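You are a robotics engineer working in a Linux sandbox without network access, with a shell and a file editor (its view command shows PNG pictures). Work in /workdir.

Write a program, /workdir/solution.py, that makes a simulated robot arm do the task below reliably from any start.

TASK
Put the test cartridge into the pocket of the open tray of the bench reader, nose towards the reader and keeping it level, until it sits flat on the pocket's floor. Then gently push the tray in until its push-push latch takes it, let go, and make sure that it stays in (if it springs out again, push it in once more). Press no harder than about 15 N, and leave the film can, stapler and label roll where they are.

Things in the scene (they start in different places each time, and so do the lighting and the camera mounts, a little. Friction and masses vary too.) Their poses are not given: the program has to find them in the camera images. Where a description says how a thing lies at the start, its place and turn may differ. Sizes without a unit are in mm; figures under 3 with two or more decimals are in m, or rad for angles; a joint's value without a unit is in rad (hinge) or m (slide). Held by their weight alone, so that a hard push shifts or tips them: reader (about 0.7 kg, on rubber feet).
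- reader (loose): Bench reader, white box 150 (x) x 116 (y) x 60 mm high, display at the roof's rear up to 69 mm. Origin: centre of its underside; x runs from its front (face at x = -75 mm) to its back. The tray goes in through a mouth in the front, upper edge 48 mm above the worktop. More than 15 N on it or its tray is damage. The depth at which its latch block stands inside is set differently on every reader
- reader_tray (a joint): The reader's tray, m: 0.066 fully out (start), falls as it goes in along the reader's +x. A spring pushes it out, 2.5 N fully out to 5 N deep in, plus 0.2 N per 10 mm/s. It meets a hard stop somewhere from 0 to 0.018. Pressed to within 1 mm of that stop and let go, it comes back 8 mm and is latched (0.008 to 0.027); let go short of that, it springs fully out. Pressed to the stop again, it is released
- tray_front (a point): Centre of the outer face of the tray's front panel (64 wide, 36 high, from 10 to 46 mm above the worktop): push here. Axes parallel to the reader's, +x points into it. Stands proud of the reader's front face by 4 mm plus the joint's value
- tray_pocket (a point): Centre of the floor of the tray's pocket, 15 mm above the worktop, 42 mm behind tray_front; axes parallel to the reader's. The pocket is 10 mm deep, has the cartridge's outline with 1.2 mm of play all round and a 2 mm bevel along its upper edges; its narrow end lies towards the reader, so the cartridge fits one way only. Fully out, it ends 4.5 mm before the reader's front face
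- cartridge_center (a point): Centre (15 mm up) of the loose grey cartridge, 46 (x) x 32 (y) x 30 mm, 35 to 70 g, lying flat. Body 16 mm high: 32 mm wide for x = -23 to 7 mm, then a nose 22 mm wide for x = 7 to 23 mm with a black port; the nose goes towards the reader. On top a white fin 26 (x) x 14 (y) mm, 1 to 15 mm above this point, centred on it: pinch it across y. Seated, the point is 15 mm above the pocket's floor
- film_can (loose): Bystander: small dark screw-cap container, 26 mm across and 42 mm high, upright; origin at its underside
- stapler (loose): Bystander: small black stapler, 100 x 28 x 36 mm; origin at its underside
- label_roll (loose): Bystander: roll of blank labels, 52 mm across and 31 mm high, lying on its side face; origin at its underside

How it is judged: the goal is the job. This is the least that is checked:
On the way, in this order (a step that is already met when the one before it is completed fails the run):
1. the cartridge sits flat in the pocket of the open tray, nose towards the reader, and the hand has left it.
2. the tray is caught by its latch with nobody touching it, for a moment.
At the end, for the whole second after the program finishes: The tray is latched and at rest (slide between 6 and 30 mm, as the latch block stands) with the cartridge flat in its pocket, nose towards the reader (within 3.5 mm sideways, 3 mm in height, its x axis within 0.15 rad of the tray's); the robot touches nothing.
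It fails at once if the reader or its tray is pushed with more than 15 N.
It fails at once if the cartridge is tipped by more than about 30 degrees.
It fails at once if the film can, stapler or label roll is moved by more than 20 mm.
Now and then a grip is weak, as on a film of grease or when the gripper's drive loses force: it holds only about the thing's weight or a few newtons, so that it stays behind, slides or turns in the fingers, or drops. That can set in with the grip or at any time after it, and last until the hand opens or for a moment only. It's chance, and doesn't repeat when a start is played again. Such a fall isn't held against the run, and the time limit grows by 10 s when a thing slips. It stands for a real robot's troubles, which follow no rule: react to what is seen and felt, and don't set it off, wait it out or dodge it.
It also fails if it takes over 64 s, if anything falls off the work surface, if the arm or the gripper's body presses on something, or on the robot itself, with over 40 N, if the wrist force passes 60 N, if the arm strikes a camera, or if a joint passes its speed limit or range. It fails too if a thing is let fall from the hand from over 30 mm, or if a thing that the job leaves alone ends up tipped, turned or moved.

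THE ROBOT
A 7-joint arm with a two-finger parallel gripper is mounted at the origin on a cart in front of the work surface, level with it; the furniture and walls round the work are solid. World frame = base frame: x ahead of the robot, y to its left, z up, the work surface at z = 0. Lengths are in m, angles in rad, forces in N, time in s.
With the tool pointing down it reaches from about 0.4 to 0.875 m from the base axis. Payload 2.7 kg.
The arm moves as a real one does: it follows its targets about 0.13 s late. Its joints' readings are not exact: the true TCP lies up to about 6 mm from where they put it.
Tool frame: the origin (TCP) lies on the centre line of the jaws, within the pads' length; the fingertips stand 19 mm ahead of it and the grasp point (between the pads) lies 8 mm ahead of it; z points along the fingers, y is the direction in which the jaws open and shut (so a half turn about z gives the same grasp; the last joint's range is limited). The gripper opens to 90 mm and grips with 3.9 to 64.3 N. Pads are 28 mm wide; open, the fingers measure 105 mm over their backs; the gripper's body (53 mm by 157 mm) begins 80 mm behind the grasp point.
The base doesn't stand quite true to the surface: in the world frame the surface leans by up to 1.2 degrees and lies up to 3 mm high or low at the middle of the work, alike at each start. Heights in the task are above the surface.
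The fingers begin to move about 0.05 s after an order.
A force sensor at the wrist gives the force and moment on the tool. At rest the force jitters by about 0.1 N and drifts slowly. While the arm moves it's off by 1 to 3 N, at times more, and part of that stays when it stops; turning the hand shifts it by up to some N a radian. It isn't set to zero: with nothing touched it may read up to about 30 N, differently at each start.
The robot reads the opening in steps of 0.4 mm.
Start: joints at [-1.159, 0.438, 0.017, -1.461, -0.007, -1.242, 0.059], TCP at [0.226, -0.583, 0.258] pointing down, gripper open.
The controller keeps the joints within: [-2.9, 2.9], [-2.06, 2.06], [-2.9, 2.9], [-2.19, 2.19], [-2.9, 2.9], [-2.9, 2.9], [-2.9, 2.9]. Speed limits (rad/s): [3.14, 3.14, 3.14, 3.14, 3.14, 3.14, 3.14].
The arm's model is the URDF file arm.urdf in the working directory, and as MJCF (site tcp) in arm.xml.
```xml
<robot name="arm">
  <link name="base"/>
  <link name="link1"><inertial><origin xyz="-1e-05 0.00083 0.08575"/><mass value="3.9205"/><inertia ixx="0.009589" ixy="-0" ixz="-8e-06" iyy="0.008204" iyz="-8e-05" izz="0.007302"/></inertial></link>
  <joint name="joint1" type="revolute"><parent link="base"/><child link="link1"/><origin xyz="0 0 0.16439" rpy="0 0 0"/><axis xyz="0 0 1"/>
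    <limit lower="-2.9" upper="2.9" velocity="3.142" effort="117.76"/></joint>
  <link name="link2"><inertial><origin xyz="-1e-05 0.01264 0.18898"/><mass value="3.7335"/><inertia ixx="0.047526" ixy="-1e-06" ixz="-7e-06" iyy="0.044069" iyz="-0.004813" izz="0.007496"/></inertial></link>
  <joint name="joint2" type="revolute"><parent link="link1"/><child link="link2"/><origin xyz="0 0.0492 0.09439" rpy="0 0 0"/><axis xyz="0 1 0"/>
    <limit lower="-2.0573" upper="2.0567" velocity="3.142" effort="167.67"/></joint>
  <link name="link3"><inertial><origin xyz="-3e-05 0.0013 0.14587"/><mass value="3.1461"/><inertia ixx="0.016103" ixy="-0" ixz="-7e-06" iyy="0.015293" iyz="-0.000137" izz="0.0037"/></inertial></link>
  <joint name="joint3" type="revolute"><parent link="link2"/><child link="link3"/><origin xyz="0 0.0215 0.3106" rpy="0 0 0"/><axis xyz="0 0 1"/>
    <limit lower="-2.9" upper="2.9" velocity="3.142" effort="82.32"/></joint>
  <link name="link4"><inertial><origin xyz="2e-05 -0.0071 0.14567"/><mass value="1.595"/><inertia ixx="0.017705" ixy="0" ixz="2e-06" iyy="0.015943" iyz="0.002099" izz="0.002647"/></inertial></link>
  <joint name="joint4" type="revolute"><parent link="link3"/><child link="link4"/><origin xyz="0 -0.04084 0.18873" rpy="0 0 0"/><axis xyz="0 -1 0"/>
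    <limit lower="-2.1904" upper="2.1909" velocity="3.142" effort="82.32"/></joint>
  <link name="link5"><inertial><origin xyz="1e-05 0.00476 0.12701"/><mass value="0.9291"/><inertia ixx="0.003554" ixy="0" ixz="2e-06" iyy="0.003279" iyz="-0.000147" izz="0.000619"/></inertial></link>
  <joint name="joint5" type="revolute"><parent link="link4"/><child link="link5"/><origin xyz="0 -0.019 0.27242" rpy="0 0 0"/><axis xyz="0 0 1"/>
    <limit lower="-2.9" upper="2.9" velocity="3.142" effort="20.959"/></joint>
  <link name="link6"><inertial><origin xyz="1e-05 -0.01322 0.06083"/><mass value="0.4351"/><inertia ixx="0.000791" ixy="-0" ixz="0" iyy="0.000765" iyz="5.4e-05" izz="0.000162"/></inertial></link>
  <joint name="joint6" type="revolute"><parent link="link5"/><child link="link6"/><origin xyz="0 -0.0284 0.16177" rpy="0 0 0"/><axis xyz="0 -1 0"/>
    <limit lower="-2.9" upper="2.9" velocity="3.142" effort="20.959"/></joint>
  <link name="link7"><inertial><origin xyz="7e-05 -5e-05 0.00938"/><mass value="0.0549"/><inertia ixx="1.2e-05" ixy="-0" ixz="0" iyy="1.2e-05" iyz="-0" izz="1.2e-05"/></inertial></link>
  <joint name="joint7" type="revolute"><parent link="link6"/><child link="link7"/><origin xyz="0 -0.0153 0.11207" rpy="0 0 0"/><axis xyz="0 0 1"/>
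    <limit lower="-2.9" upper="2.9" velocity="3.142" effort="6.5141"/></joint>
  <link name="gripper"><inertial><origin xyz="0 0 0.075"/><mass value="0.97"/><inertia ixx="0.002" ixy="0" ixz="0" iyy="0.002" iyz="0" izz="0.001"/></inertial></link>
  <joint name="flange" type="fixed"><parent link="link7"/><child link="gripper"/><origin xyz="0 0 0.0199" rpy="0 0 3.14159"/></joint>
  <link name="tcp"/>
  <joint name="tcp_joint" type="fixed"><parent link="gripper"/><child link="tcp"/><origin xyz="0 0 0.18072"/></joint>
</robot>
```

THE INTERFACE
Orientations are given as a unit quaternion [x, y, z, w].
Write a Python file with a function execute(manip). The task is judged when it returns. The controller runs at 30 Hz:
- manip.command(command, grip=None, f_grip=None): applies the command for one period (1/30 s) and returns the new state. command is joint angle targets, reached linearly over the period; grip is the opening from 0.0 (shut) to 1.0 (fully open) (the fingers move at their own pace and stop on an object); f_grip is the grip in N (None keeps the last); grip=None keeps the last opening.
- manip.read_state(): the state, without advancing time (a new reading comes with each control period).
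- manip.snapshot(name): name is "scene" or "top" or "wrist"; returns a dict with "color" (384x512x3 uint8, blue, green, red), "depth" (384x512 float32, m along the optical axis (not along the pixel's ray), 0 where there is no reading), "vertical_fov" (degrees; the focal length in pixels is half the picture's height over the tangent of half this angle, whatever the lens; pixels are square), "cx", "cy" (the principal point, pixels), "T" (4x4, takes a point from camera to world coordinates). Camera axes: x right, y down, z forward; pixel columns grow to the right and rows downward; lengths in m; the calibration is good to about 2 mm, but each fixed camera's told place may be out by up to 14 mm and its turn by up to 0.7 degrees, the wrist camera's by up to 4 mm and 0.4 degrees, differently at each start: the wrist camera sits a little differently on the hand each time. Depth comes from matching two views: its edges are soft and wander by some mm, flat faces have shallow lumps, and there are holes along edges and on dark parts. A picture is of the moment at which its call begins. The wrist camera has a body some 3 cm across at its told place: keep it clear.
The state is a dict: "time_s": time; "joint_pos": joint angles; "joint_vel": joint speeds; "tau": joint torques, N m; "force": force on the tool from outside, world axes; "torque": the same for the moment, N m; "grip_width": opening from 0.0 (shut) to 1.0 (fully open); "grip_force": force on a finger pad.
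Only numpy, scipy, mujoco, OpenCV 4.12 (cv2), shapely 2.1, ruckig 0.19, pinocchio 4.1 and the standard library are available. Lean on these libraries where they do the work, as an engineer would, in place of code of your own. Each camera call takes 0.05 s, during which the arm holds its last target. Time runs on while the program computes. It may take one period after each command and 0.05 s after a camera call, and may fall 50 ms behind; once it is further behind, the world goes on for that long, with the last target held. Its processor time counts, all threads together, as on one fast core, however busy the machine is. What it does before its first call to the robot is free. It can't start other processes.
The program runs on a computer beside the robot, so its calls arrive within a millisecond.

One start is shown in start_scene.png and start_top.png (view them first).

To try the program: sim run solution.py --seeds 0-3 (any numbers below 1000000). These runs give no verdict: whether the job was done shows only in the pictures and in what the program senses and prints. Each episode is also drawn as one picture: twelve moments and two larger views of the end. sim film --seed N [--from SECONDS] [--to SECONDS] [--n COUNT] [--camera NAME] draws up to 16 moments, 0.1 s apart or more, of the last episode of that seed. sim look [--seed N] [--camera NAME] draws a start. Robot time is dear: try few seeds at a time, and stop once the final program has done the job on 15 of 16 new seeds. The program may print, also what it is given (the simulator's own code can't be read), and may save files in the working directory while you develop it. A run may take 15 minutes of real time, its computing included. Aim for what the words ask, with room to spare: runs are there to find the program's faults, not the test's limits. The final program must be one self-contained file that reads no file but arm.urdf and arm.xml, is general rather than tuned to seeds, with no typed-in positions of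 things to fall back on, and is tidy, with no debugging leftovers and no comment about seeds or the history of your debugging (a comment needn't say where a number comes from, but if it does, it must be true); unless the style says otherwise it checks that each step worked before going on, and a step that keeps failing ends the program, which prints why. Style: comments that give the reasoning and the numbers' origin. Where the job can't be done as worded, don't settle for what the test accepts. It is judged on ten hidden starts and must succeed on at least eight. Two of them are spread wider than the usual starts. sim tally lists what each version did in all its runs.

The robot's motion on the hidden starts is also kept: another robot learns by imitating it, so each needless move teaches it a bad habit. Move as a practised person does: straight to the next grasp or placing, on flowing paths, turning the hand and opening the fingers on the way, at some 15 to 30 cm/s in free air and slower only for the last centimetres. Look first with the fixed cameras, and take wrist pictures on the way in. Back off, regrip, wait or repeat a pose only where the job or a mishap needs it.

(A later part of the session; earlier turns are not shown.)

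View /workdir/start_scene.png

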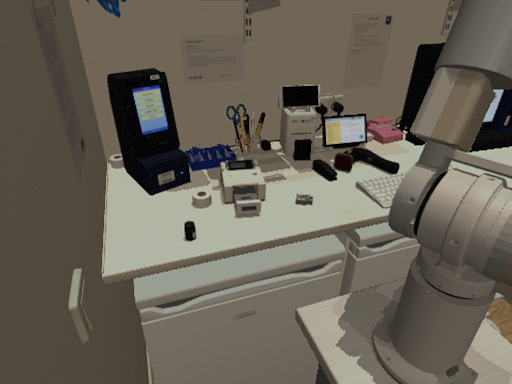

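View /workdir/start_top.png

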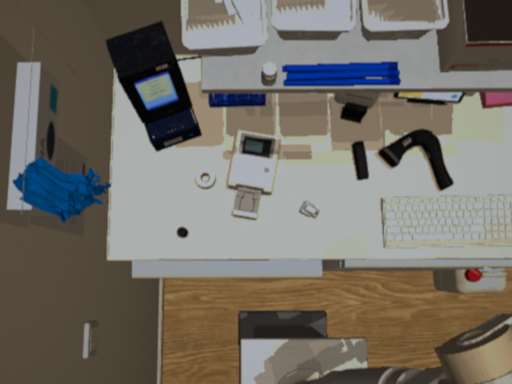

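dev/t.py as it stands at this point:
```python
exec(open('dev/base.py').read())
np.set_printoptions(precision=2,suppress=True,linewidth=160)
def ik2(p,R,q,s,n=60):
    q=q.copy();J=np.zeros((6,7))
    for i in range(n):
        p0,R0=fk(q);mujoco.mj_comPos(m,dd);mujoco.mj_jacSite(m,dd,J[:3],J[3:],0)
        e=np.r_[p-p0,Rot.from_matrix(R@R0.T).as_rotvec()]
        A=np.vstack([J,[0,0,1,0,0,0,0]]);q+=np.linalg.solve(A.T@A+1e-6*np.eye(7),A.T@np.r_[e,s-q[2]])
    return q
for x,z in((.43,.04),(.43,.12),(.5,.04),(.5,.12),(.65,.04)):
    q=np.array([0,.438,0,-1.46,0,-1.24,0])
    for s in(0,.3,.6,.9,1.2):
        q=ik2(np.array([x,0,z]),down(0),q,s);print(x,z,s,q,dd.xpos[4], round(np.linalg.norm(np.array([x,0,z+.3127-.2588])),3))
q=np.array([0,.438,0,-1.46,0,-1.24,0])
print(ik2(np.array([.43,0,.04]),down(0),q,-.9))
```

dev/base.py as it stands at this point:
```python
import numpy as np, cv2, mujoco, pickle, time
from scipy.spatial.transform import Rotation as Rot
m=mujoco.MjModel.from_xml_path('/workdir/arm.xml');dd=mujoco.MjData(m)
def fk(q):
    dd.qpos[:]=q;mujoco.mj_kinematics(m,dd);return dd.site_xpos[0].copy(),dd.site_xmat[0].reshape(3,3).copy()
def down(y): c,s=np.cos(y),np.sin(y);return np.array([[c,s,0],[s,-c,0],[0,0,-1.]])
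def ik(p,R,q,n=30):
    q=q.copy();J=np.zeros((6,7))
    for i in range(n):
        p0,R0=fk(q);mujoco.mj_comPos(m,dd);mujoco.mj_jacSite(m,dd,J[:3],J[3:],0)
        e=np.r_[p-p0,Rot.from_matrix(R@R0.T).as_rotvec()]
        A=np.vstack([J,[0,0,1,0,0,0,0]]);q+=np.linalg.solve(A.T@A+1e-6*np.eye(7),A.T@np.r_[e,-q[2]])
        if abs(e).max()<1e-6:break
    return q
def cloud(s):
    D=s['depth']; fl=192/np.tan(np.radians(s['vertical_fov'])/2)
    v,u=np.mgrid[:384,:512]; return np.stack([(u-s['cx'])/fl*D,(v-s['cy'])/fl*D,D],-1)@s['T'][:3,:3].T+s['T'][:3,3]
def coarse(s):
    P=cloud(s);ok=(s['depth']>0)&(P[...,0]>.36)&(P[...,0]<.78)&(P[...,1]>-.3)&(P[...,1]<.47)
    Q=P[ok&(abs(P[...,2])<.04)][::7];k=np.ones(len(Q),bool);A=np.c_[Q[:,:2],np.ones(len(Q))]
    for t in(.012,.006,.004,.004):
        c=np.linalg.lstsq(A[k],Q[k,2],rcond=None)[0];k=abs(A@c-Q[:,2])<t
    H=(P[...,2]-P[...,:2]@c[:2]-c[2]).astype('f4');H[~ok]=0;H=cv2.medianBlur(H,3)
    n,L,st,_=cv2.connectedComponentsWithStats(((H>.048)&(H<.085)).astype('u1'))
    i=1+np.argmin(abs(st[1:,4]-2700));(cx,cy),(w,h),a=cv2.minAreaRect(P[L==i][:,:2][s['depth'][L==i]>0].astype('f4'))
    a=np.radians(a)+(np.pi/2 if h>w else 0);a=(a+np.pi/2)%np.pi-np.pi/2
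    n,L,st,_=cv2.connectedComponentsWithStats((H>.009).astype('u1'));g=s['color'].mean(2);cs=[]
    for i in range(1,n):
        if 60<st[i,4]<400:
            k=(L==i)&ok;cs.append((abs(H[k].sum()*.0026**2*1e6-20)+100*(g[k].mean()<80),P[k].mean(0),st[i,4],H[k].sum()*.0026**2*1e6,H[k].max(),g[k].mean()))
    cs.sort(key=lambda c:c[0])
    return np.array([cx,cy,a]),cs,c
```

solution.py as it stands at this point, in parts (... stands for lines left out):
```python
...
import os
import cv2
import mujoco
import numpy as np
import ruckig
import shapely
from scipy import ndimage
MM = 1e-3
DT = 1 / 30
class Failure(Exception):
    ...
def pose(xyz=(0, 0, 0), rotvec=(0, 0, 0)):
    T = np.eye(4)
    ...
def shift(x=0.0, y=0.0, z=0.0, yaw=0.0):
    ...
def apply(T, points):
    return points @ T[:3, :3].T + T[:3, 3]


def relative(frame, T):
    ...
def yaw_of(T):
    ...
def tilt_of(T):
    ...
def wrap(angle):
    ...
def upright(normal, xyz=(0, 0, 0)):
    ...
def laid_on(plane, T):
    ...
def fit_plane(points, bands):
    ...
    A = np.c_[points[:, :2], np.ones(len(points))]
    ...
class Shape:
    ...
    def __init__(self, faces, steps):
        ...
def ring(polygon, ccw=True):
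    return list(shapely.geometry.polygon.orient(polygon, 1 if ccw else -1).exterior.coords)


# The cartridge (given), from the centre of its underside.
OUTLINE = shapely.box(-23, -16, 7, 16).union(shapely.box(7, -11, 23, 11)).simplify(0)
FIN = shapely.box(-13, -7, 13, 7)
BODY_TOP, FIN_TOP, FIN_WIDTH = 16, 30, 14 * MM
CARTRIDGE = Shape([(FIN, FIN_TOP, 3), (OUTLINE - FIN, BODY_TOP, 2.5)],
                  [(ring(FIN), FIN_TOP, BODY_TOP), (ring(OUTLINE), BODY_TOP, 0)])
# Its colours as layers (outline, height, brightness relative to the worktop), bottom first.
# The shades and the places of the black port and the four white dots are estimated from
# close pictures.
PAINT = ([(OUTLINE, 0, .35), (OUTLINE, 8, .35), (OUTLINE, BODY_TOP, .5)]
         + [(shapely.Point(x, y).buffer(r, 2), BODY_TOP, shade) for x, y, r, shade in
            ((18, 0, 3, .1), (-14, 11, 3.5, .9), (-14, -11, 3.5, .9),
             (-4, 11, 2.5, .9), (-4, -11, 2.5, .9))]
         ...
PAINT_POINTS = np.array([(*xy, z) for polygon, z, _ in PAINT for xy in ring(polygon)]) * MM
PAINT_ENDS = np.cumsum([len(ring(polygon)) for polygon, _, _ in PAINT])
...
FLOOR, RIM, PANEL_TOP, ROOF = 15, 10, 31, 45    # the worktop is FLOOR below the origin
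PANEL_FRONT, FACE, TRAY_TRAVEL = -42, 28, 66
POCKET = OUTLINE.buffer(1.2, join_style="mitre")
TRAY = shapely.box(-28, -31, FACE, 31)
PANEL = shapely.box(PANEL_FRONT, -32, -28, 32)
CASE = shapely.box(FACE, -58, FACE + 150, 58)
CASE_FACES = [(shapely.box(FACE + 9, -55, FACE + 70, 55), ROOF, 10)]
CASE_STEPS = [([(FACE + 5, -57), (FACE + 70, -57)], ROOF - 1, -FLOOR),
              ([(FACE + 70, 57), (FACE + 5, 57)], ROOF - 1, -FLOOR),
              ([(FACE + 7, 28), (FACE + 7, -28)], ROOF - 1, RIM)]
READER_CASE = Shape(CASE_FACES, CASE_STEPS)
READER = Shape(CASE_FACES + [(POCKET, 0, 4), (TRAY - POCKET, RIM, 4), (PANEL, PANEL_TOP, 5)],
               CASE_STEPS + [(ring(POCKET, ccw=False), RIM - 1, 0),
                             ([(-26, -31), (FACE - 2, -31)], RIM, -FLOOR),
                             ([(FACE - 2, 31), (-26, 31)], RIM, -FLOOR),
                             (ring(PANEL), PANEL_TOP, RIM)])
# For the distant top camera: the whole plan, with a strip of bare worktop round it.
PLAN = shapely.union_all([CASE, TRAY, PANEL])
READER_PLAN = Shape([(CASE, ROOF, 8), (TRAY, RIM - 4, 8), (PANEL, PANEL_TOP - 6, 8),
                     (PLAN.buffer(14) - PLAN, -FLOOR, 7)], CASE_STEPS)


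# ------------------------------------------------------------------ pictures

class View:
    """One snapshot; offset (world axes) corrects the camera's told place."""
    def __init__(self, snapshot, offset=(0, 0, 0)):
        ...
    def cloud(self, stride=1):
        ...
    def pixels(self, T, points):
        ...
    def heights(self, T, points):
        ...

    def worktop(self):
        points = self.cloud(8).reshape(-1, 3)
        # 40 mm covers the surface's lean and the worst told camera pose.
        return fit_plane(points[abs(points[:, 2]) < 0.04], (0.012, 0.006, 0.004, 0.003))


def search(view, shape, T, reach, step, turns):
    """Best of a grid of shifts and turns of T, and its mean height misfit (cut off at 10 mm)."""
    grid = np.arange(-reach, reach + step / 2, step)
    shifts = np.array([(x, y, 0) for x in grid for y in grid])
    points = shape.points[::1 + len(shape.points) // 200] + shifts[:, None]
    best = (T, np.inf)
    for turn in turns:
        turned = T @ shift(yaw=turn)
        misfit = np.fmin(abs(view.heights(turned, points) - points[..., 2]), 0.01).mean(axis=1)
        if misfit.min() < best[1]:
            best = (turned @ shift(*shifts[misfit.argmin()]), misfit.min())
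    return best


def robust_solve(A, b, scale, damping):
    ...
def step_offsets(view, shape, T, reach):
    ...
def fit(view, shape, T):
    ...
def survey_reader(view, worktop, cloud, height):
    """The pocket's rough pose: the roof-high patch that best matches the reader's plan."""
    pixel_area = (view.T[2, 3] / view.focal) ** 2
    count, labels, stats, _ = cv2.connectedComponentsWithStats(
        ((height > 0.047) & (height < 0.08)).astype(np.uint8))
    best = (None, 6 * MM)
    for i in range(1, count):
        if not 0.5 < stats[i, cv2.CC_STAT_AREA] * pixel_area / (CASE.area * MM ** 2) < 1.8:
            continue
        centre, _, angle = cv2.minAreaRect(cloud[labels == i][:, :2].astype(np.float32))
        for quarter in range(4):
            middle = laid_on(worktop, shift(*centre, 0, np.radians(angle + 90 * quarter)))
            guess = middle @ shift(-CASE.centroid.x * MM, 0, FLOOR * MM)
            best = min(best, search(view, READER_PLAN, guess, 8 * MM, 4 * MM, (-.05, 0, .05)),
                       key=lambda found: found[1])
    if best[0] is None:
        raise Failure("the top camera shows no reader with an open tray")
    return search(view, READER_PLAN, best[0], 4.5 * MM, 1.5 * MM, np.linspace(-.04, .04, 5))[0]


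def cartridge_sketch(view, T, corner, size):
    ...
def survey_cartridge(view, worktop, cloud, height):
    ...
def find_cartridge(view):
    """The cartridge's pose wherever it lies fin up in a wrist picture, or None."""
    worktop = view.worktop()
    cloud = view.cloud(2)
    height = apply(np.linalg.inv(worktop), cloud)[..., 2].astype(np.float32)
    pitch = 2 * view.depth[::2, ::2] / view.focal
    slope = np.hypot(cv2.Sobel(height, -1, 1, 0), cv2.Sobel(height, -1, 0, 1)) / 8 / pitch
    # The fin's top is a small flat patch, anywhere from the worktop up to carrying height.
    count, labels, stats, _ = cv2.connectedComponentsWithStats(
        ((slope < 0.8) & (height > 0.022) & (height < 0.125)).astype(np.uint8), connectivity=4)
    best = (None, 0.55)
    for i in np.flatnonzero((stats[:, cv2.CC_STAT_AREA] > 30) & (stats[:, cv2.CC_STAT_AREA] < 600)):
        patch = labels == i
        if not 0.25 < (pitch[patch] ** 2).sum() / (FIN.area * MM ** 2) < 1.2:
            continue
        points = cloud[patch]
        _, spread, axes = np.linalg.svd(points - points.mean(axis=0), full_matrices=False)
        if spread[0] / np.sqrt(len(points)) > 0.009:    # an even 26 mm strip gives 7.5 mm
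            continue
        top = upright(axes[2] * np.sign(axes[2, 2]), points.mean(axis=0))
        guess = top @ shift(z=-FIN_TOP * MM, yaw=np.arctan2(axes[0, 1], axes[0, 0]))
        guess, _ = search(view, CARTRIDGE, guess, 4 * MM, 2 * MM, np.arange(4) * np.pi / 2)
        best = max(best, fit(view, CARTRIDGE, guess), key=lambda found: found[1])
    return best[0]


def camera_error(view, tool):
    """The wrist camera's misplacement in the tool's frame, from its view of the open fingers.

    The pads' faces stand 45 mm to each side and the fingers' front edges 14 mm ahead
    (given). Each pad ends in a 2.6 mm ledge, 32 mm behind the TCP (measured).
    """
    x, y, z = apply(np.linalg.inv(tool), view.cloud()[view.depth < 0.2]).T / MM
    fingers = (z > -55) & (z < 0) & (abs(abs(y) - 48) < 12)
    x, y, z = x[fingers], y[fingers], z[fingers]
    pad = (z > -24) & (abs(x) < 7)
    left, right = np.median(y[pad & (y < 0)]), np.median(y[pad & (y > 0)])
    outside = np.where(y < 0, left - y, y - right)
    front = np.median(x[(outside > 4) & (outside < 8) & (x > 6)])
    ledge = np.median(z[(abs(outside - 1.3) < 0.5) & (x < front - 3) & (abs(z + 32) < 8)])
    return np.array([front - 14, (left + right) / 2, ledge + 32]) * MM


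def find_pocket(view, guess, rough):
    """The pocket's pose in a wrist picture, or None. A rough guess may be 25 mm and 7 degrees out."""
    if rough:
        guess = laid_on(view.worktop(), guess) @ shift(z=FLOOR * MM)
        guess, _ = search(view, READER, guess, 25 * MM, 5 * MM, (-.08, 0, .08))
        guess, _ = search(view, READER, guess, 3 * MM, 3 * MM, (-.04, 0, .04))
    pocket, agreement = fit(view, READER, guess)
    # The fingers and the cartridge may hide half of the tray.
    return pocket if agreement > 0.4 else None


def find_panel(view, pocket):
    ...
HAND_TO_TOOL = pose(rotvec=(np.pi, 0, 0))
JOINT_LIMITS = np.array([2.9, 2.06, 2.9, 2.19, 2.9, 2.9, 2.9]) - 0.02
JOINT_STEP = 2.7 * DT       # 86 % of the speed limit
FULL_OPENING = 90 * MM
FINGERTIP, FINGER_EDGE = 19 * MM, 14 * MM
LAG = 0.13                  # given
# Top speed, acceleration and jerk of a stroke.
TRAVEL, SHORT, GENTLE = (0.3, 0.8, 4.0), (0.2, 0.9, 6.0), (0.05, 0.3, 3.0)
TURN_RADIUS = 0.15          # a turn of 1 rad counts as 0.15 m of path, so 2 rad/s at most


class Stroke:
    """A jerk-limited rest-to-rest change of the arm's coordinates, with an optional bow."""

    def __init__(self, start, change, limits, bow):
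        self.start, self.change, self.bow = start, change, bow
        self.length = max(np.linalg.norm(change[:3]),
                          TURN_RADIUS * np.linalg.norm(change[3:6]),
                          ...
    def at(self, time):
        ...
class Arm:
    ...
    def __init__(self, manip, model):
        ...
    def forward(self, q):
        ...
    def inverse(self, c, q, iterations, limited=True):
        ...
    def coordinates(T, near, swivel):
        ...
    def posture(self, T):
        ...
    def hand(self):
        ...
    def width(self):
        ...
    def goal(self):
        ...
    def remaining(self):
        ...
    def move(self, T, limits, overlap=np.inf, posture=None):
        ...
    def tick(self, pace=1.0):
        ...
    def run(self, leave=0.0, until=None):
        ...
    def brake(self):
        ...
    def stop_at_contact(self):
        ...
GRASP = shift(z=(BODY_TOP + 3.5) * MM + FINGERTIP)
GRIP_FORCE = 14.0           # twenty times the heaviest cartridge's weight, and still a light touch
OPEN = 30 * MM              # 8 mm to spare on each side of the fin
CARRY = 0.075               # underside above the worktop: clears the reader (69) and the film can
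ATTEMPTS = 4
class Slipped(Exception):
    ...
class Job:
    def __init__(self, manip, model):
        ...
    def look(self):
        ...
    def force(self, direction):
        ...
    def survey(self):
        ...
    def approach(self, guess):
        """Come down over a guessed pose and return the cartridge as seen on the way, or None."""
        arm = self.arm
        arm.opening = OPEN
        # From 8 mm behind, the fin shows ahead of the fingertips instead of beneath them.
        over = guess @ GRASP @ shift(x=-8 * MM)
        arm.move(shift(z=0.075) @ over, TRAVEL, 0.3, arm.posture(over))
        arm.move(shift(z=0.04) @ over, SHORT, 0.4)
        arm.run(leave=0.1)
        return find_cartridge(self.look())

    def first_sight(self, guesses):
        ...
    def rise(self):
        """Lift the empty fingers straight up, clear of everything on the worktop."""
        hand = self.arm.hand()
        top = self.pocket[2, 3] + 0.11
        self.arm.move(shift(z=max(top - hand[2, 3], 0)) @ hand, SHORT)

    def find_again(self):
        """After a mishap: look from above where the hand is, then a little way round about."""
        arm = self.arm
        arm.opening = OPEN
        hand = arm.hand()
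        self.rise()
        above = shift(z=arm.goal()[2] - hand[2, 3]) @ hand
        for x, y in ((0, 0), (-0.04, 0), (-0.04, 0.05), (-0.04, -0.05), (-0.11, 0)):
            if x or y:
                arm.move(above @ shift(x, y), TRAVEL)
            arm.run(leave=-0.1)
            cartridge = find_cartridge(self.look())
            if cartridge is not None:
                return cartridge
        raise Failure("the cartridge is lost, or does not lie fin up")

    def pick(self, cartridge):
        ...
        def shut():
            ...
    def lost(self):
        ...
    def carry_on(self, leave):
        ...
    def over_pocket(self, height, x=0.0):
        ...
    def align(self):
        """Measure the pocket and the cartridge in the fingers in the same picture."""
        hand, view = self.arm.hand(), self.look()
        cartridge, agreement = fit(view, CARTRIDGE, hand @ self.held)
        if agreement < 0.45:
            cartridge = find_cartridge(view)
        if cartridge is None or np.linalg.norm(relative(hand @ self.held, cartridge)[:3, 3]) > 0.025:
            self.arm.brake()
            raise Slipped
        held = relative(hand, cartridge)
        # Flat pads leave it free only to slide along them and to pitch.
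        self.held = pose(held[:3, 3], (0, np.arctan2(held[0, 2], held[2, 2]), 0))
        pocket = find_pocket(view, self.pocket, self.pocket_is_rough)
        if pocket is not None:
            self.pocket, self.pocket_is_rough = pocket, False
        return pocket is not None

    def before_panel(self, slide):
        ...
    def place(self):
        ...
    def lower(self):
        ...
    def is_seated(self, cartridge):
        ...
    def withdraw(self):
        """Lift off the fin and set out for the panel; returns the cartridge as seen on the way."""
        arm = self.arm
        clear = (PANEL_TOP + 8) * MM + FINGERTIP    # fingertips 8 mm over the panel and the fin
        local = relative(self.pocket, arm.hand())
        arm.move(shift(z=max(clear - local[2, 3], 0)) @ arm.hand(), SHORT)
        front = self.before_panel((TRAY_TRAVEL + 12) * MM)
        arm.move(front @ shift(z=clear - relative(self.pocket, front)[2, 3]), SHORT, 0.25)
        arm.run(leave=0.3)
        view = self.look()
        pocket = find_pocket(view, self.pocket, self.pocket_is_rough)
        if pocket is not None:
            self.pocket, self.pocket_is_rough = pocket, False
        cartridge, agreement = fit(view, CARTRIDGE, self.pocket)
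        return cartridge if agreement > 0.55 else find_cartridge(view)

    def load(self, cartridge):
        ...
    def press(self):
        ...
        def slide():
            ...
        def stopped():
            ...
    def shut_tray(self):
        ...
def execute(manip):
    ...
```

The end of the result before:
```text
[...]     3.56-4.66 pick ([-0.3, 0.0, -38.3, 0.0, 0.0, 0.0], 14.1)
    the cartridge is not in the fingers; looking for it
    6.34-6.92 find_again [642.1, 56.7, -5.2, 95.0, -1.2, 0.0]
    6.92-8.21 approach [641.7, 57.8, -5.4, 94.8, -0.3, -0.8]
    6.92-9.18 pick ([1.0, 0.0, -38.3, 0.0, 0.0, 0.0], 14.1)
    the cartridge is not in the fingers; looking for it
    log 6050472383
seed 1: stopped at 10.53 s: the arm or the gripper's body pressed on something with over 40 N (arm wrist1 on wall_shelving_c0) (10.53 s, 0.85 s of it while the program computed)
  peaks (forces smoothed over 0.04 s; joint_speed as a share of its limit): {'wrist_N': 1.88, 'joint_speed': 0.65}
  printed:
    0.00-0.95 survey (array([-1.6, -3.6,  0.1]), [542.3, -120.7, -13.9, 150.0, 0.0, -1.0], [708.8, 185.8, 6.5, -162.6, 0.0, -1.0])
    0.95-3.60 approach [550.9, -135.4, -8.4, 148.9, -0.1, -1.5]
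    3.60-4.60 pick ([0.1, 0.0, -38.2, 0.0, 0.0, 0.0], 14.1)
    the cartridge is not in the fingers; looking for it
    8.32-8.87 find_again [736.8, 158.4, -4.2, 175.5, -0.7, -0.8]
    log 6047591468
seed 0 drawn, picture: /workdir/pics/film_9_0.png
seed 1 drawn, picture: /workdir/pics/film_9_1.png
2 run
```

```bash
cd /workdir; cat > dev/lib.py <<'E'
import pickle,glob,time,sys
__file__='/workdir/solution.py'
exec(open('/workdir/solution.py').read())
np.set_printoptions(precision=2,suppress=True,linewidth=160)
def d6(T): return None if T is None else np.r_[T[:3,3]*1000,np.degrees([yaw_of(T),T[0,2],T[1,2]])]
class _F:
    def read_state(s): return {'joint_pos':np.array([-1.159, 0.438, 0.017, -1.461, -0.007, -1.242, 0.059])}
A=Arm(_F(),mujoco.MjModel.from_xml_path('/workdir/arm.xml'))
def load(t): return pickle.load(open(glob.glob(f'/workdir/data/r_*{t}*.pkl')[0],'rb'))
def wview(d,i):
    n,st,s=d['snaps'][i];h=A.forward(st['joint_pos']);return h,View(s,-(h@HAND_TO_TOOL)[:3,:3]@d['cam'])
def tops():
    for f in sorted(glob.glob('/workdir/data/*.pkl')):
        d=pickle.load(open(f,'rb'));yield f,(d['top'] if 'top' in d else [s for n,_,s in d['snaps'] if n=='top'][0])
def sheet(d,idx,fn='v.png'):
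    ims=[]
    for i in idx:
        h,v=wview(d,i);H=v.cloud()[...,2];c=cv2.applyColorMap(np.clip(np.nan_to_num(H+.02)/.15*255,0,255).astype('u1'),cv2.COLORMAP_JET);c[d['snaps'][i][2]['depth']==0]=0
        ims.append(np.vstack([cv2.resize(x[100:320,90:340],None,fx=2,fy=2) for x in(v.color,c)]))
    cv2.imwrite(fn,np.hstack(ims))
E
cat > dev/t.py <<'E'
exec(open('dev/lib.py').read())
_s=search
def search(*a):
    r=_s(*a);print('    ',d6(r[0]),round(r[1]*1000,2));return r
for f,s in list(tops())[4:6]:
    v=View(s);wt=v.worktop();cl=v.cloud();h=apply(np.linalg.inv(wt),cl)[...,2];print(f,d6(survey_reader(v,wt,cl,h)))
print(len(READER_PLAN.points))
search=_s
d=load('6050472383');print([(n,st['time_s']) for n,st,_ in d['snaps']]);sheet(d,[2,3,4])
h,v=wview(d,3);T,a=fit(v,CARTRIDGE,h@np.linalg.inv(GRASP));print(d6(relative(h,T)),a)
print([(round(s['time_s'],2),round(s['grip_width']*90,1),round(s['grip_force'],1)) for q,g,s in d['log'] if 4.1<s['time_s']<6.4])
E
python3 dev/t.py
```

View /workdir/v.png

```text
     [517.05 126.92   5.57  10.54   0.04  -1.03] 5.25
     [636.47  53.83   4.17 100.55   0.04  -1.03] 5.4
     [ 710.71  184.79    6.47 -163.73    0.04   -1.03] 5.06
     [591.88 258.84   7.88 -79.45   0.04  -1.03] 5.46
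     [ 708.83  185.77    6.49 -162.58    0.04   -1.03] 4.95
/workdir/data/r_6047591468.pkl [ 708.83  185.77    6.49 -162.58    0.04   -1.03]
     [523.16   1.31  21.06  77.71   0.04  -0.78] 5.5
     [639.89  89.89  22.18 164.85   0.04  -0.78] 5.34
     [ 561.17  212.44   23.9  -105.15    0.04   -0.78] 5.81
     [453.83 130.4   22.86  -9.42   0.04  -0.78] 5.34
     [639.98  85.15  22.12 162.56   0.04  -0.78] 5.27
/workdir/data/r_6050472383.pkl [639.98  85.15  22.12 162.56   0.04  -0.78]
603
[('wrist', 0.0), ('top', 0.575), ('wrist', 3.5083), ('wrist', 6.0917), ('wrist', 6.875), ('wrist', 8.1583), ('wrist', 10.5083), ('wrist', 11.2583), ('wrist', 12.1083)]
[ -1.19  -0.27 -38.58   0.43  -1.25  -1.19] 0.33986928104575165
[(4.12, 30.0, 0.0), (4.16, 30.0, 0.0), (4.19, 30.0, 0.0), (4.22, 30.0, 0.0), (4.26, 30.0, 0.0), (4.29, 30.0, 0.0), (4.33, 30.0, 0.0), (4.36, 30.0, 0.0), (4.39, 30.0, 0.0), (4.42, 29.7, 0.0), (4.46, 27.5, 0.0), (4.49, 24.2, 0.0), (4.53, 20.6, 0.0), (4.56, 17.0, 0.0), (4.59, 14.1, 14.0), (4.62, 14.1, 14.0), (4.66, 14.1, 14.0), (4.69, 14.1, 14.0), (4.72, 14.1, 14.0), (4.76, 14.1, 14.0), (4.79, 14.1, 14.0), (4.83, 14.1, 14.0), (4.86, 14.1, 14.0), (4.89, 14.1, 14.0), (4.92, 14.1, 14.0), (4.96, 14.1, 14.0), (4.99, 14.1, 14.0), (5.03, 14.1, 14.0), (5.06, 14.1, 14.0), (5.09, 14.1, 14.0), (5.12, 14.1, 14.0), (5.16, 14.1, 14.0), (5.19, 14.1, 14.0), (5.22, 14.1, 14.0), (5.26, 14.1, 14.0), (5.29, 14.1, 14.0), (5.33, 14.1, 14.0), (5.36, 14.1, 14.0), (5.39, 14.1, 14.0), (5.42, 14.1, 14.0), (5.46, 14.1, 14.0), (5.49, 14.1, 14.0), (5.53, 14.1, 14.0), (5.56, 14.1, 14.0), (5.59, 14.1, 14.0), (5.62, 14.1, 14.0), (5.66, 14.1, 14.0), (5.69, 14.1, 14.0), (5.72, 14.1, 14.0), (5.76, 14.1, 14.0), (5.79, 14.1, 14.0), (5.83, 14.1, 14.0), (5.86, 14.1, 14.0), (5.89, 14.1, 14.0), (5.92, 14.1, 14.0), (5.96, 14.1, 14.0), (5.99, 14.1, 14.0), (6.03, 14.1, 14.0), (6.06, 14.1, 14.0), (6.09, 14.1, 14.0), (6.17, 14.1, 14.0), (6.21, 14.1, 14.0), (6.24, 14.1, 14.0), (6.28, 14.1, 14.0), (6.31,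 14.1, 14.0), (6.34, 14.1, 14.0), (6.38, 14.1, 14.0)]
```

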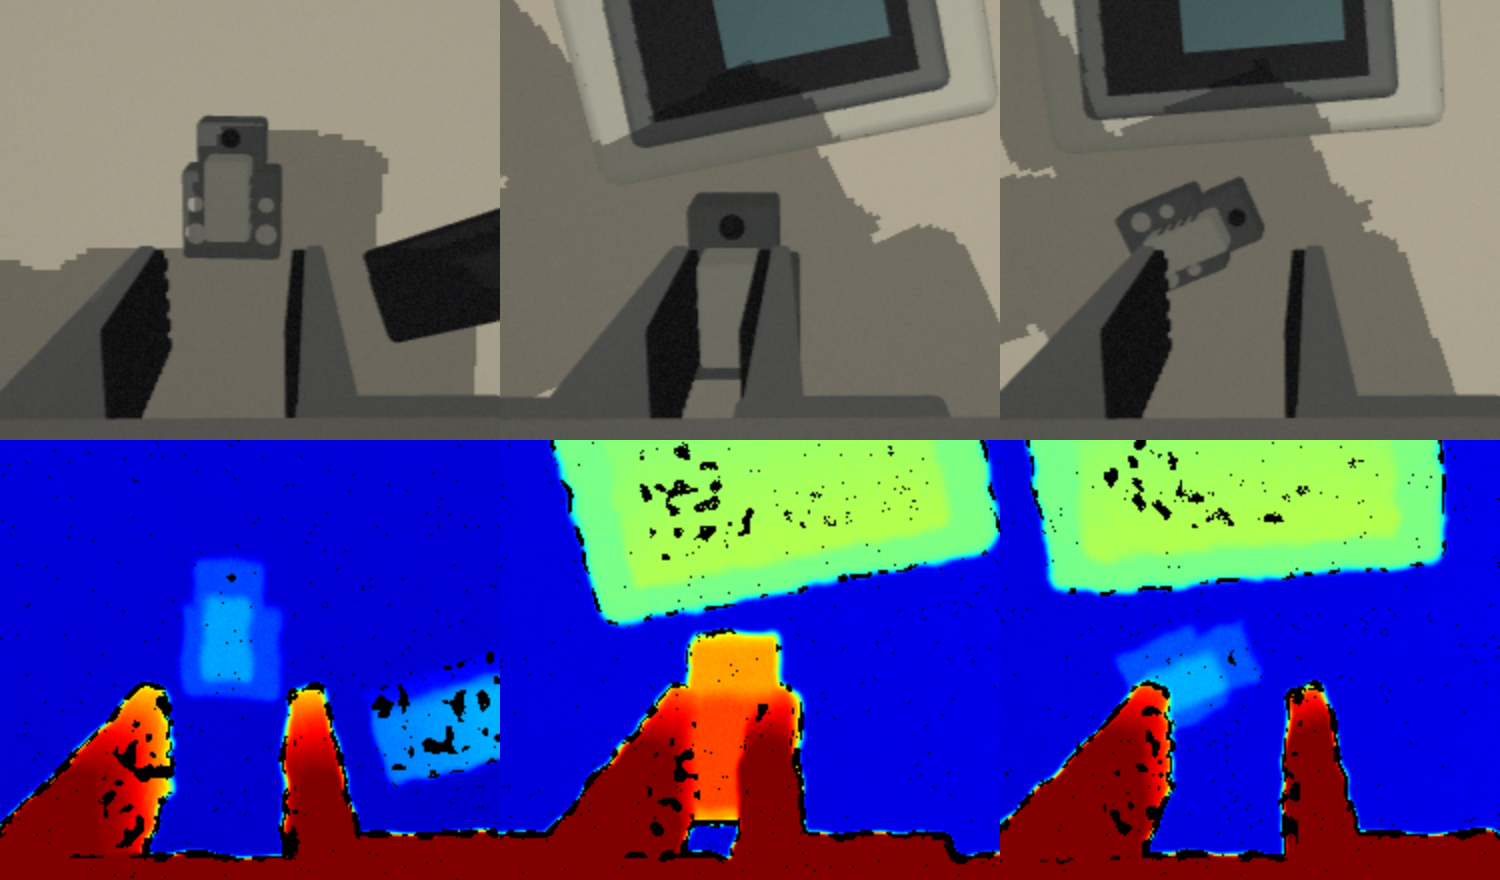

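```bash
cd /workdir; python3 - <<'E'
s=open('dev/p1.py').read()
s=s.replace('''def search(view, shape, T, reach, step, turns):
    """Best of a grid of shifts and turns of T, and its mean height misfit (cut off at 10 mm)."""''','''def search(view, shape, T, reach, step, turns, cutoff=0.01):
    """Best of a grid of shifts and turns of T, and its mean height misfit up to the cutoff."""''')
s=s.replace("points[..., 2]), 0.01).mean","points[..., 2]), cutoff).mean")
s=s.replace('''READER_PLAN = Shape([(CASE, ROOF, 8), (TRAY, RIM - 4, 8), (PANEL, PANEL_TOP - 6, 8),
                     (PLAN.buffer(14) - PLAN, -FLOOR, 7)], CASE_STEPS)''','''# Its depth is blurred over some 8 mm, which flattens the pocket and the panel.
READER_PLAN = Shape([(CASE.buffer(-3) - CASE.buffer(-16), ROOF, 12), (TRAY.buffer(-3), RIM - 4, 12),
                     (PANEL.buffer(-2), PANEL_TOP - 6, 8),
                     (PLAN.buffer(16) - PLAN.buffer(3), -FLOOR, 12)], CASE_STEPS)''')
s=s.replace("best = (None, 6 * MM)","best = (None, 0.012)")
s=s.replace("""search(view, READER_PLAN, guess, 8 * MM, 4 * MM, (-.05, 0, .05)),""","""search(view, READER_PLAN, guess, 8 * MM, 4 * MM, (-.04, 0, .04), 0.03),""")
s=s.replace("""    return search(view, READER_PLAN, best[0], 4.5 * MM, 1.5 * MM, np.linspace(-.04, .04, 5))[0]""","    return best[0]")
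s=s.replace("# Its colours as layers","""# What the fingers leave in view when they hold it.
HELD = Shape([(shapely.box(-13, -7, 13, 5), FIN_TOP, 2), (shapely.box(13, -11, 23, 11), BODY_TOP, 2)],
             [(ring(FIN), FIN_TOP, BODY_TOP), (ring(OUTLINE), BODY_TOP, 0)])
# Its colours as layers""")
s=s.replace("""    x, y, z = apply(np.linalg.inv(tool), view.cloud()[view.depth < 0.2]).T / MM""","""    x, y, z = apply(np.linalg.inv(tool), view.cloud()[view.depth < 0.2]).T / MM""")
open('dev/p1.py','w').write(s)
E
cat dev/p1.py dev/p2.py > solution.py
cat > dev/t.py <<'E'
exec(open('dev/lib.py').read())
_s=search
def search(*a):
    r=_s(*a);print('    ',d6(r[0]),round(r[1]*1000,2));return r
for f,s in list(tops()):
    t=time.process_time();v=View(s);wt=v.worktop();cl=v.cloud();h=apply(np.linalg.inv(wt),cl)[...,2];t1=time.process_time();print(f,d6(survey_reader(v,wt,cl,h)));t2=time.process_time();survey_cartridge(v,wt,cl,h);print(t1-t,t2-t1,time.process_time()-t2)
print(len(READER_PLAN.points))
search=_s
for tag in('6050472383','6047591468'):
  d=load(tag)
  h,v=wview(d,3);T,a=fit(v,HELD,h@np.linalg.inv(GRASP));print(d6(relative(h,T)),a)
  t=time.process_time();h,v=wview(d,0);camera_error(v,h@HAND_TO_TOOL);print(time.process_time()-t)
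  for q,g,s in d['log'][-70::7]+d['log'][-1:]:print(s['time_s'],d6(A.forward(s['joint_pos'])),A.data.xpos[6],s['joint_pos'])
E
OMP_NUM_THREADS=1 python3 dev/t.py
```

```text
     [601.33 -21.59  22.73  79.69  -0.35  -0.87] 16.32
     [733.62  63.08  24.81 169.69  -0.35  -0.87] 13.91
     [ 642.87  184.44   26.11 -102.6    -0.35   -0.87] 16.48
     [534.88  99.25  24.16 -10.31  -0.35  -0.87] 6.96
/workdir/data/cap_1799215216917486227.pkl [534.88  99.25  24.16 -10.31  -0.35  -0.87]
0.14945501400000005 0.01921381599999994 0.291319965
     [505.79  -6.88  13.08   4.29   0.07  -0.37] 8.12
     [ 604.34 -106.82   12.33   94.29    0.07   -0.37] 14.62
     [ 711.06    8.28   12.95 -175.71    0.07   -0.37] 13.75
     [596.59 115.35  13.77 -90.29   0.07  -0.37] 16.76
/workdir/data/cap_1799215217013355715.pkl [505.79  -6.88  13.08   4.29   0.07  -0.37]
0.18019088299999986 0.015150139000000173 0.34093451399999997
     [519.09 132.55   6.04  11.81   0.11  -1.11] 8.25
     [638.88  60.08   4.41 106.4    0.11  -1.11] 17.23
     [ 719.74  178.66    6.56 -165.9     0.11   -1.11] 14.53
     [589.15 260.61   8.39 -78.19   0.11  -1.11] 15.61
/workdir/data/cap_1799215217064546320.pkl [519.09 132.55   6.04  11.81   0.11  -1.11]
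0.020106798000000037 0.017962647999999914 0.3026462710000002
     [519.11  15.47  20.91  77.44  -0.03  -0.81] 16.92
     [652.01  82.98  21.94 167.44  -0.03  -0.81] 13.24
     [ 567.37  211.8    23.72 -104.85   -0.03   -0.81] 16.5
     [451.98 131.71  22.52 -14.85  -0.03  -0.81] 6.56
/workdir/data/cap_1799215217071727093.pkl [451.98 131.71  22.52 -14.85  -0.03  -0.81]
0.020832624999999938 0.02068009100000001 0.5628614999999999
     [520.25 131.58   5.65  13.41   0.04  -1.03] 8.5
     [634.7   61.22   4.31 103.42   0.04  -1.03] 16.93
     [ 721.4   175.43    6.29 -168.88    0.04   -1.03] 14.46
     [591.08 262.72   7.95 -78.88   0.04  -1.03] 15.79
/workdir/data/r_6047591468.pkl [520.25 131.58   5.65  13.41   0.04  -1.03]
0.019524175000000366 0.01983557299999994 0.259378044
     [517.52  14.49  21.24  80.     0.04  -0.78] 16.82
     [649.43  79.06  22.03 165.42   0.04  -0.78] 13.41
     [ 564.99  211.36   23.88 -104.58    0.04   -0.78] 16.66
     [450.17 130.63  22.86 -14.58   0.04  -0.78] 6.91
/workdir/data/r_6050472383.pkl [450.17 130.63  22.86 -14.58   0.04  -0.78]
0.021470820000000224 0.020020606999999746 0.21249333399999992
     [602.42 -26.87  22.92  80.93  -0.42  -0.86] 16.69
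     [736.74  59.48  25.2  168.63  -0.42  -0.86] 14.68
     [ 638.55  176.45   26.24 -103.66   -0.42   -0.86] 17.21
     [534.84 100.41  24.34  -9.08  -0.42  -0.86] 7.22
/workdir/data/w_1799215411916381548.pkl [534.84 100.41  24.34  -9.08  -0.42  -0.86]
0.01614025699999999 0.013658476999999891 0.2508558449999998
     [516.07  10.16  21.4   76.54   0.1   -0.8 ] 16.85
     [649.97  75.44  22.07 164.26   0.1   -0.8 ] 14.2
     [ 568.33  209.61   24.08 -105.75    0.1    -0.8 ] 16.61
     [451.7  131.33  23.2  -15.74   0.1   -0.8 ] 7.73
/workdir/data/w_1799215412765862631.pkl [451.7  131.33  23.2  -15.74   0.1   -0.8 ]
0.014699032999999861 0.01107016999999999 0.19697071600000005
     [521.1  133.37   6.22  11.44   0.09  -0.99] 8.04
     [629.73  54.31   4.68 101.44   0.09  -0.99] 16.9
     [ 719.74  169.39    6.52 -170.86    0.09   -0.99] 13.24
     [596.73 262.32   8.32 -83.15   0.09  -0.99] 15.94
/workdir/data/w_1799215413618021642.pkl [521.1  133.37   6.22  11.44   0.09  -0.99]
0.014737752999999909 0.014379885999999953 0.33348874800000017
148
[ -1.06  -0.3  -38.44  -0.27  -0.65   0.75] 0.8345864661654135
0.014205404000000144
9.775 [639.04  57.28  85.67  95.7    0.04  -0.87] [0.64 0.07 0.4 ] [ 0.13  0.63 -0.   -1.59  0.02 -0.92 -1.55]
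10.0083 [640.43  61.51 105.21 106.65  -0.06  -0.9 ] [0.64 0.07 0.42] [ 0.14  0.61 -0.   -1.57  0.02 -0.96 -1.73]
10.2417 [641.75  71.24 108.23 130.14  -0.08  -0.91] [0.64 0.08 0.42] [ 0.15  0.61 -0.   -1.56  0.02 -0.96 -2.13]
10.475 [643.73  80.83 111.33 152.52  -0.25  -0.95] [0.64 0.09 0.42] [ 0.17  0.61 -0.   -1.55  0.02 -0.97 -2.5 ]
10.7583 [644.41  84.6  111.56 161.63  -0.21  -0.95] [0.64 0.09 0.42] [ 0.17  0.61 -0.   -1.55  0.02 -0.97 -2.66]
10.9917 [644.74  84.72 110.61 162.15  -0.    -0.91] [0.64 0.09 0.42] [ 0.17  0.62 -0.   -1.55  0.02 -0.98 -2.67]
11.225 [643.52  84.55 115.03 161.73   0.16  -0.89] [0.64 0.09 0.43] [ 0.17  0.61 -0.   -1.54  0.02 -0.99 -2.66]
11.5083 [644.71  84.77 119.21 161.65  -0.12  -0.94] [0.64 0.09 0.43] [ 0.17  0.61 -0.   -1.54  0.02 -0.99 -2.66]
11.7417 [661.24  82.98 125.26 161.86  -0.65  -1.04] [0.66 0.09 0.44] [ 0.17  0.62 -0.   -1.5   0.02 -1.01 -2.67]
11.975 [676.63  74.35 116.91 161.72   0.15  -0.92] [0.68 0.08 0.43] [ 0.15  0.66  0.   -1.44  0.02 -1.03 -2.68]
12.225 [678.86  72.87 115.51 161.7    0.3   -0.91] [0.68 0.08 0.43] [ 0.15  0.67  0.   -1.44  0.02 -1.04 -2.68]
[ -0.25  -0.19 -37.93  -0.44   0.4    1.27] 0.7443609022556391
0.014294818999999848
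8.15 [ 723.66  167.07  109.18 -158.13    0.16   -1.65] [0.73 0.17 0.42] [ 0.62  1.07 -0.87 -1.08  0.8  -1.31  2.59]
8.3833 [ 725.98  170.29  109.92 -162.12    0.14   -1.52] [0.73 0.18 0.42] [ 0.62  1.08 -0.89 -1.07  0.81 -1.32  2.66]
8.6167 [ 725.53  170.8   112.71 -162.11    0.3    -1.32] [0.73 0.18 0.43] [ 0.63  1.08 -0.9  -1.06  0.81 -1.32  2.67]
8.9 [ 724.63  171.84  118.88 -161.6     0.37   -1.57] [0.73 0.18 0.43] [ 0.63  1.07 -0.9  -1.06  0.81 -1.33  2.66]
9.1333 [ 724.9   172.23  122.06 -160.4     0.29   -1.59] [0.73 0.18 0.44] [ 0.63  1.07 -0.9  -1.06  0.81 -1.34  2.64]
9.3667 [ 725.06  170.43  125.09 -148.52    0.36   -1.23] [0.73 0.18 0.44] [ 0.62  1.05 -0.87 -1.06  0.77 -1.33  2.45]
9.6 [ 726.89  172.72  122.68 -124.27    0.34   -1.23] [0.73 0.18 0.44] [ 0.6   1.02 -0.79 -1.06  0.7  -1.3   2.06]
9.8333 [726.74 173.19 118.58 -97.57   0.54  -1.16] [0.73 0.18 0.43] [ 0.57  0.99 -0.7  -1.08  0.62 -1.27  1.63]
10.0667 [726.75 172.28 114.85 -70.84   0.71  -1.05] [0.73 0.18 0.43] [ 0.54  0.96 -0.61 -1.09  0.54 -1.25  1.21]
10.3 [727.07 171.82 111.63 -44.06   0.84  -0.98] [0.73 0.18 0.42] [ 0.51  0.93 -0.52 -1.1   0.46 -1.22  0.78]
10.5 [728.33 169.42 109.25 -21.23   0.88  -0.87] [0.73 0.18 0.42] [ 0.48  0.91 -0.45 -1.12  0.39 -1.2   0.41]
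```

```bash
cd /workdir; python3 - <<'E'
s=open('dev/p1.py').read()
s=s.replace("""    return points @ T[:3, :3].T + T[:3, 3]
""","""    return cv2.transform(points.reshape(1, -1, 3), T[:3]).reshape(points.shape)
""")
s=s.replace("best = (None, 0.012)","best = (None, 0.013)    # measured: a true match gives 7 to 9 mm, a turned one 13 or more")
open('dev/p1.py','w').write(s)
s=open('dev/p2.py').read()
a=s.index("        cartridge, agreement = fit(view, CARTRIDGE, hand @ self.held)");b=s.index("        pocket = find_pocket(view, self.pocket, self.pocket_is_rough)")
s=s[:a]+'''        held = find_held(view, hand, self.held)
        if held is not None:
            self.held = held
'''+s[b:]
s=s.replace('''def find_pocket(''','''def find_held(view, hand, expected):
    """The gripped cartridge's pose in the hand, or None. It may have slid or swung since last seen."""
    cartridge, agreement = fit(view, HELD, hand @ expected)
    if agreement < 0.6:
        about_fin = shift(z=FIN_TOP * MM)
        guesses = [search(view, HELD, hand @ shift(z=dz) @ expected @ about_fin
                          @ pose(rotvec=(0, pitch, 0)) @ np.linalg.inv(about_fin),
                          8 * MM, 4 * MM, (0,), 0.005)
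                   for dz in (-8 * MM, -4 * MM, 0, 4 * MM) for pitch in np.linspace(-.45, .45, 7)]
        cartridge, agreement = fit(view, HELD, min(guesses, key=lambda found: found[1])[0])
    if agreement < 0.45:
        return None
    # Flat pads leave it free only to slide along them and to pitch.
    held = relative(hand, cartridge)
    return pose(held[:3, 3], (0, np.arctan2(held[0, 2], held[2, 2]), 0))


def find_pocket(''',1)
s=s.replace("""        # From 8 mm behind, the fin shows ahead of the fingertips instead of beneath them.
        over = guess @ GRASP @ shift(x=-8 * MM)
        arm.move(shift(z=0.075) @ over, TRAVEL""","""        # From 4 mm behind, the fin shows ahead of the fingertips instead of beneath them.
        over = guess @ GRASP @ shift(x=-4 * MM)
        arm.move(under_shelf(shift(z=0.075) @ over), TRAVEL""")
s=s.replace("arm.move(shift(z=0.04) @ over, SHORT, 0.4)","arm.move(under_shelf(shift(z=0.04) @ over), SHORT, 0.4)")
s=s.replace("self.arm.move(shift(z=max(top - hand[2, 3], 0)) @ hand, SHORT)","self.arm.move(under_shelf(shift(z=max(top - hand[2, 3], 0)) @ hand), SHORT)")
s=s.replace("arm.move(above @ shift(x, y), TRAVEL)","arm.move(under_shelf(above @ shift(x, y)), TRAVEL)")
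s=s.replace('''class Stroke:''','''def under_shelf(T):
    """T, lowered if need be to keep the forearm some 25 mm under the wall shelf.

    Measured: the shelf's edge is at x = 0.62, and the sloping forearm meets it when the TCP
    is at x = 0.68, z = 0.115.
    """
    return shift(z=min(0.09 + 0.7 * (0.68 - T[0, 3]) - T[2, 3], 0)) @ T


class Stroke:''')
open('dev/p2.py','w').write(s)
E
cat > dev/go.sh <<'E'
cd /workdir; cat dev/p1.py dev/p2.py > solution.py; cat solution.py dev/wrap.py > devrun.py; sim run devrun.py --seeds $1
E
sh dev/go.sh 0-1
```

```text
seed 0: ran (23.55 s, 0.2 s of it while the program computed)
  peaks (forces smoothed over 0.04 s; joint_speed as a share of its limit): {'wrist_N': 7.05, 'joint_speed': 0.75}
  printed:
    numpy/_core/fromnumeric.py:3860: RuntimeWarning: Mean of empty slice.
      return _methods._mean(a, axis=axis, dtype=dtype,
    numpy/_core/_methods.py:144: RuntimeWarning: invalid value encountered in scalar divide
      ret = ret.dtype.type(ret / rcount)
    0.00-0.30 survey (array([-2. ,  0.2, -1.1]), [530.6, -88.1, 4.9, 90.0, 0.1, -0.7], [448.6, 133.5, 22.9, -16.2, 0.1, -0.7])
    0.30-2.98 approach [525.5, -83.8, -7.4, 89.3, -0.8, -0.9]
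    2.98-4.05 pick ([-0.0, 0.0, -38.7, 0.0, 0.0, 0.0], 14.1)
    5.72-5.77 align ([-1.0, -0.3, -38.5, 0.0, 0.1, 0.0], [438.4, 134.9, 9.9, -13.9, -0.3, -1.3], True)
    6.30-6.35 align ([-0.8, 0.8, -38.7, 0.0, -0.9, 0.0], [438.3, 134.4, 10.1, -13.8, -0.2, -1.1], True)
    6.35-7.52 lower (np.True_, [0.7, 1.0, 0.3, 0.0, -0.0, -0.1])
    7.65-8.37 withdraw ([-0.5, 0.4, 0.2, 0.4, 0.3, 0.4], [438.2, 134.2, 10.0, -13.9, -0.3, -1.2])
    8.37-12.80 press -0.004015663876619391
    -0.004015663876619391 None
    the latch did not take the tray; pushing again
    13.88-16.88 press -0.003929692026198306
    -0.003929692026198306 None
    the latch did not take the tray; pushing again
    17.97-20.97 press -0.0039355616690606166
    -0.0039355616690606166 None
    the latch did not take the tray; pushing again
    stopped: the tray does not stay in
    log 6188024498
seed 1: ran (17.72 s, 0.42 s of it while the program computed)
  peaks (forces smoothed over 0.04 s; joint_speed as a share of its limit): {'wrist_N': 6.52, 'joint_speed': 0.76}
  printed:
    numpy/_core/fromnumeric.py:3860: RuntimeWarning: Mean of empty slice.
      return _methods._mean(a, axis=axis, dtype=dtype,
    numpy/_core/_methods.py:144: RuntimeWarning: invalid value encountered in scalar divide
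      ret = ret.dtype.type(ret / rcount)
    0.00-0.52 survey (array([-1.6, -3.6,  0.1]), [540.7, -121.8, -13.8, 150.0, -0.0, -1.0], [517.7, 128.6, 5.8, 14.5, -0.0, -1.0])
    0.52-3.17 approach [550.7, -135.6, -8.4, 148.6, 0.1, -1.3]
    3.17-4.20 pick ([1.5, 0.0, -38.9, 0.0, 0.0, 0.0], 14.1)
    6.13-6.18 align ([1.0, -0.1, -38.5, 0.0, 0.2, 0.0], [526.4, 117.3, 9.7, 12.6, -0.1, -0.9], True)
    6.75-6.80 align ([0.8, 0.3, -38.6, 0.0, 0.6, 0.0], [526.5, 117.1, 9.7, 12.9, -0.1, -1.1], True)
    6.80-7.87 lower (np.True_, [0.0, 0.7, 0.3, 0.1, 0.0, -0.0])
    8.00-8.72 withdraw ([1.1, 0.3, 0.1, 0.4, 0.2, 0.1], [526.2, 116.8, 9.8, 12.8, 0.0, -0.9])
    8.72-13.15 press -0.004037623918732081
    -0.004037623918732081 0.014750000000000001
    the latch did not take the tray; pushing again
    14.23-15.33 press 0.0142722796830268
    0.0142722796830268 0.01375
    done: the cartridge is loaded and the tray is latched
    log 6184574901
seed 0 drawn, picture: /workdir/pics/film_11_0.png
seed 1 drawn, picture: /workdir/pics/film_11_1.png
2 run
```

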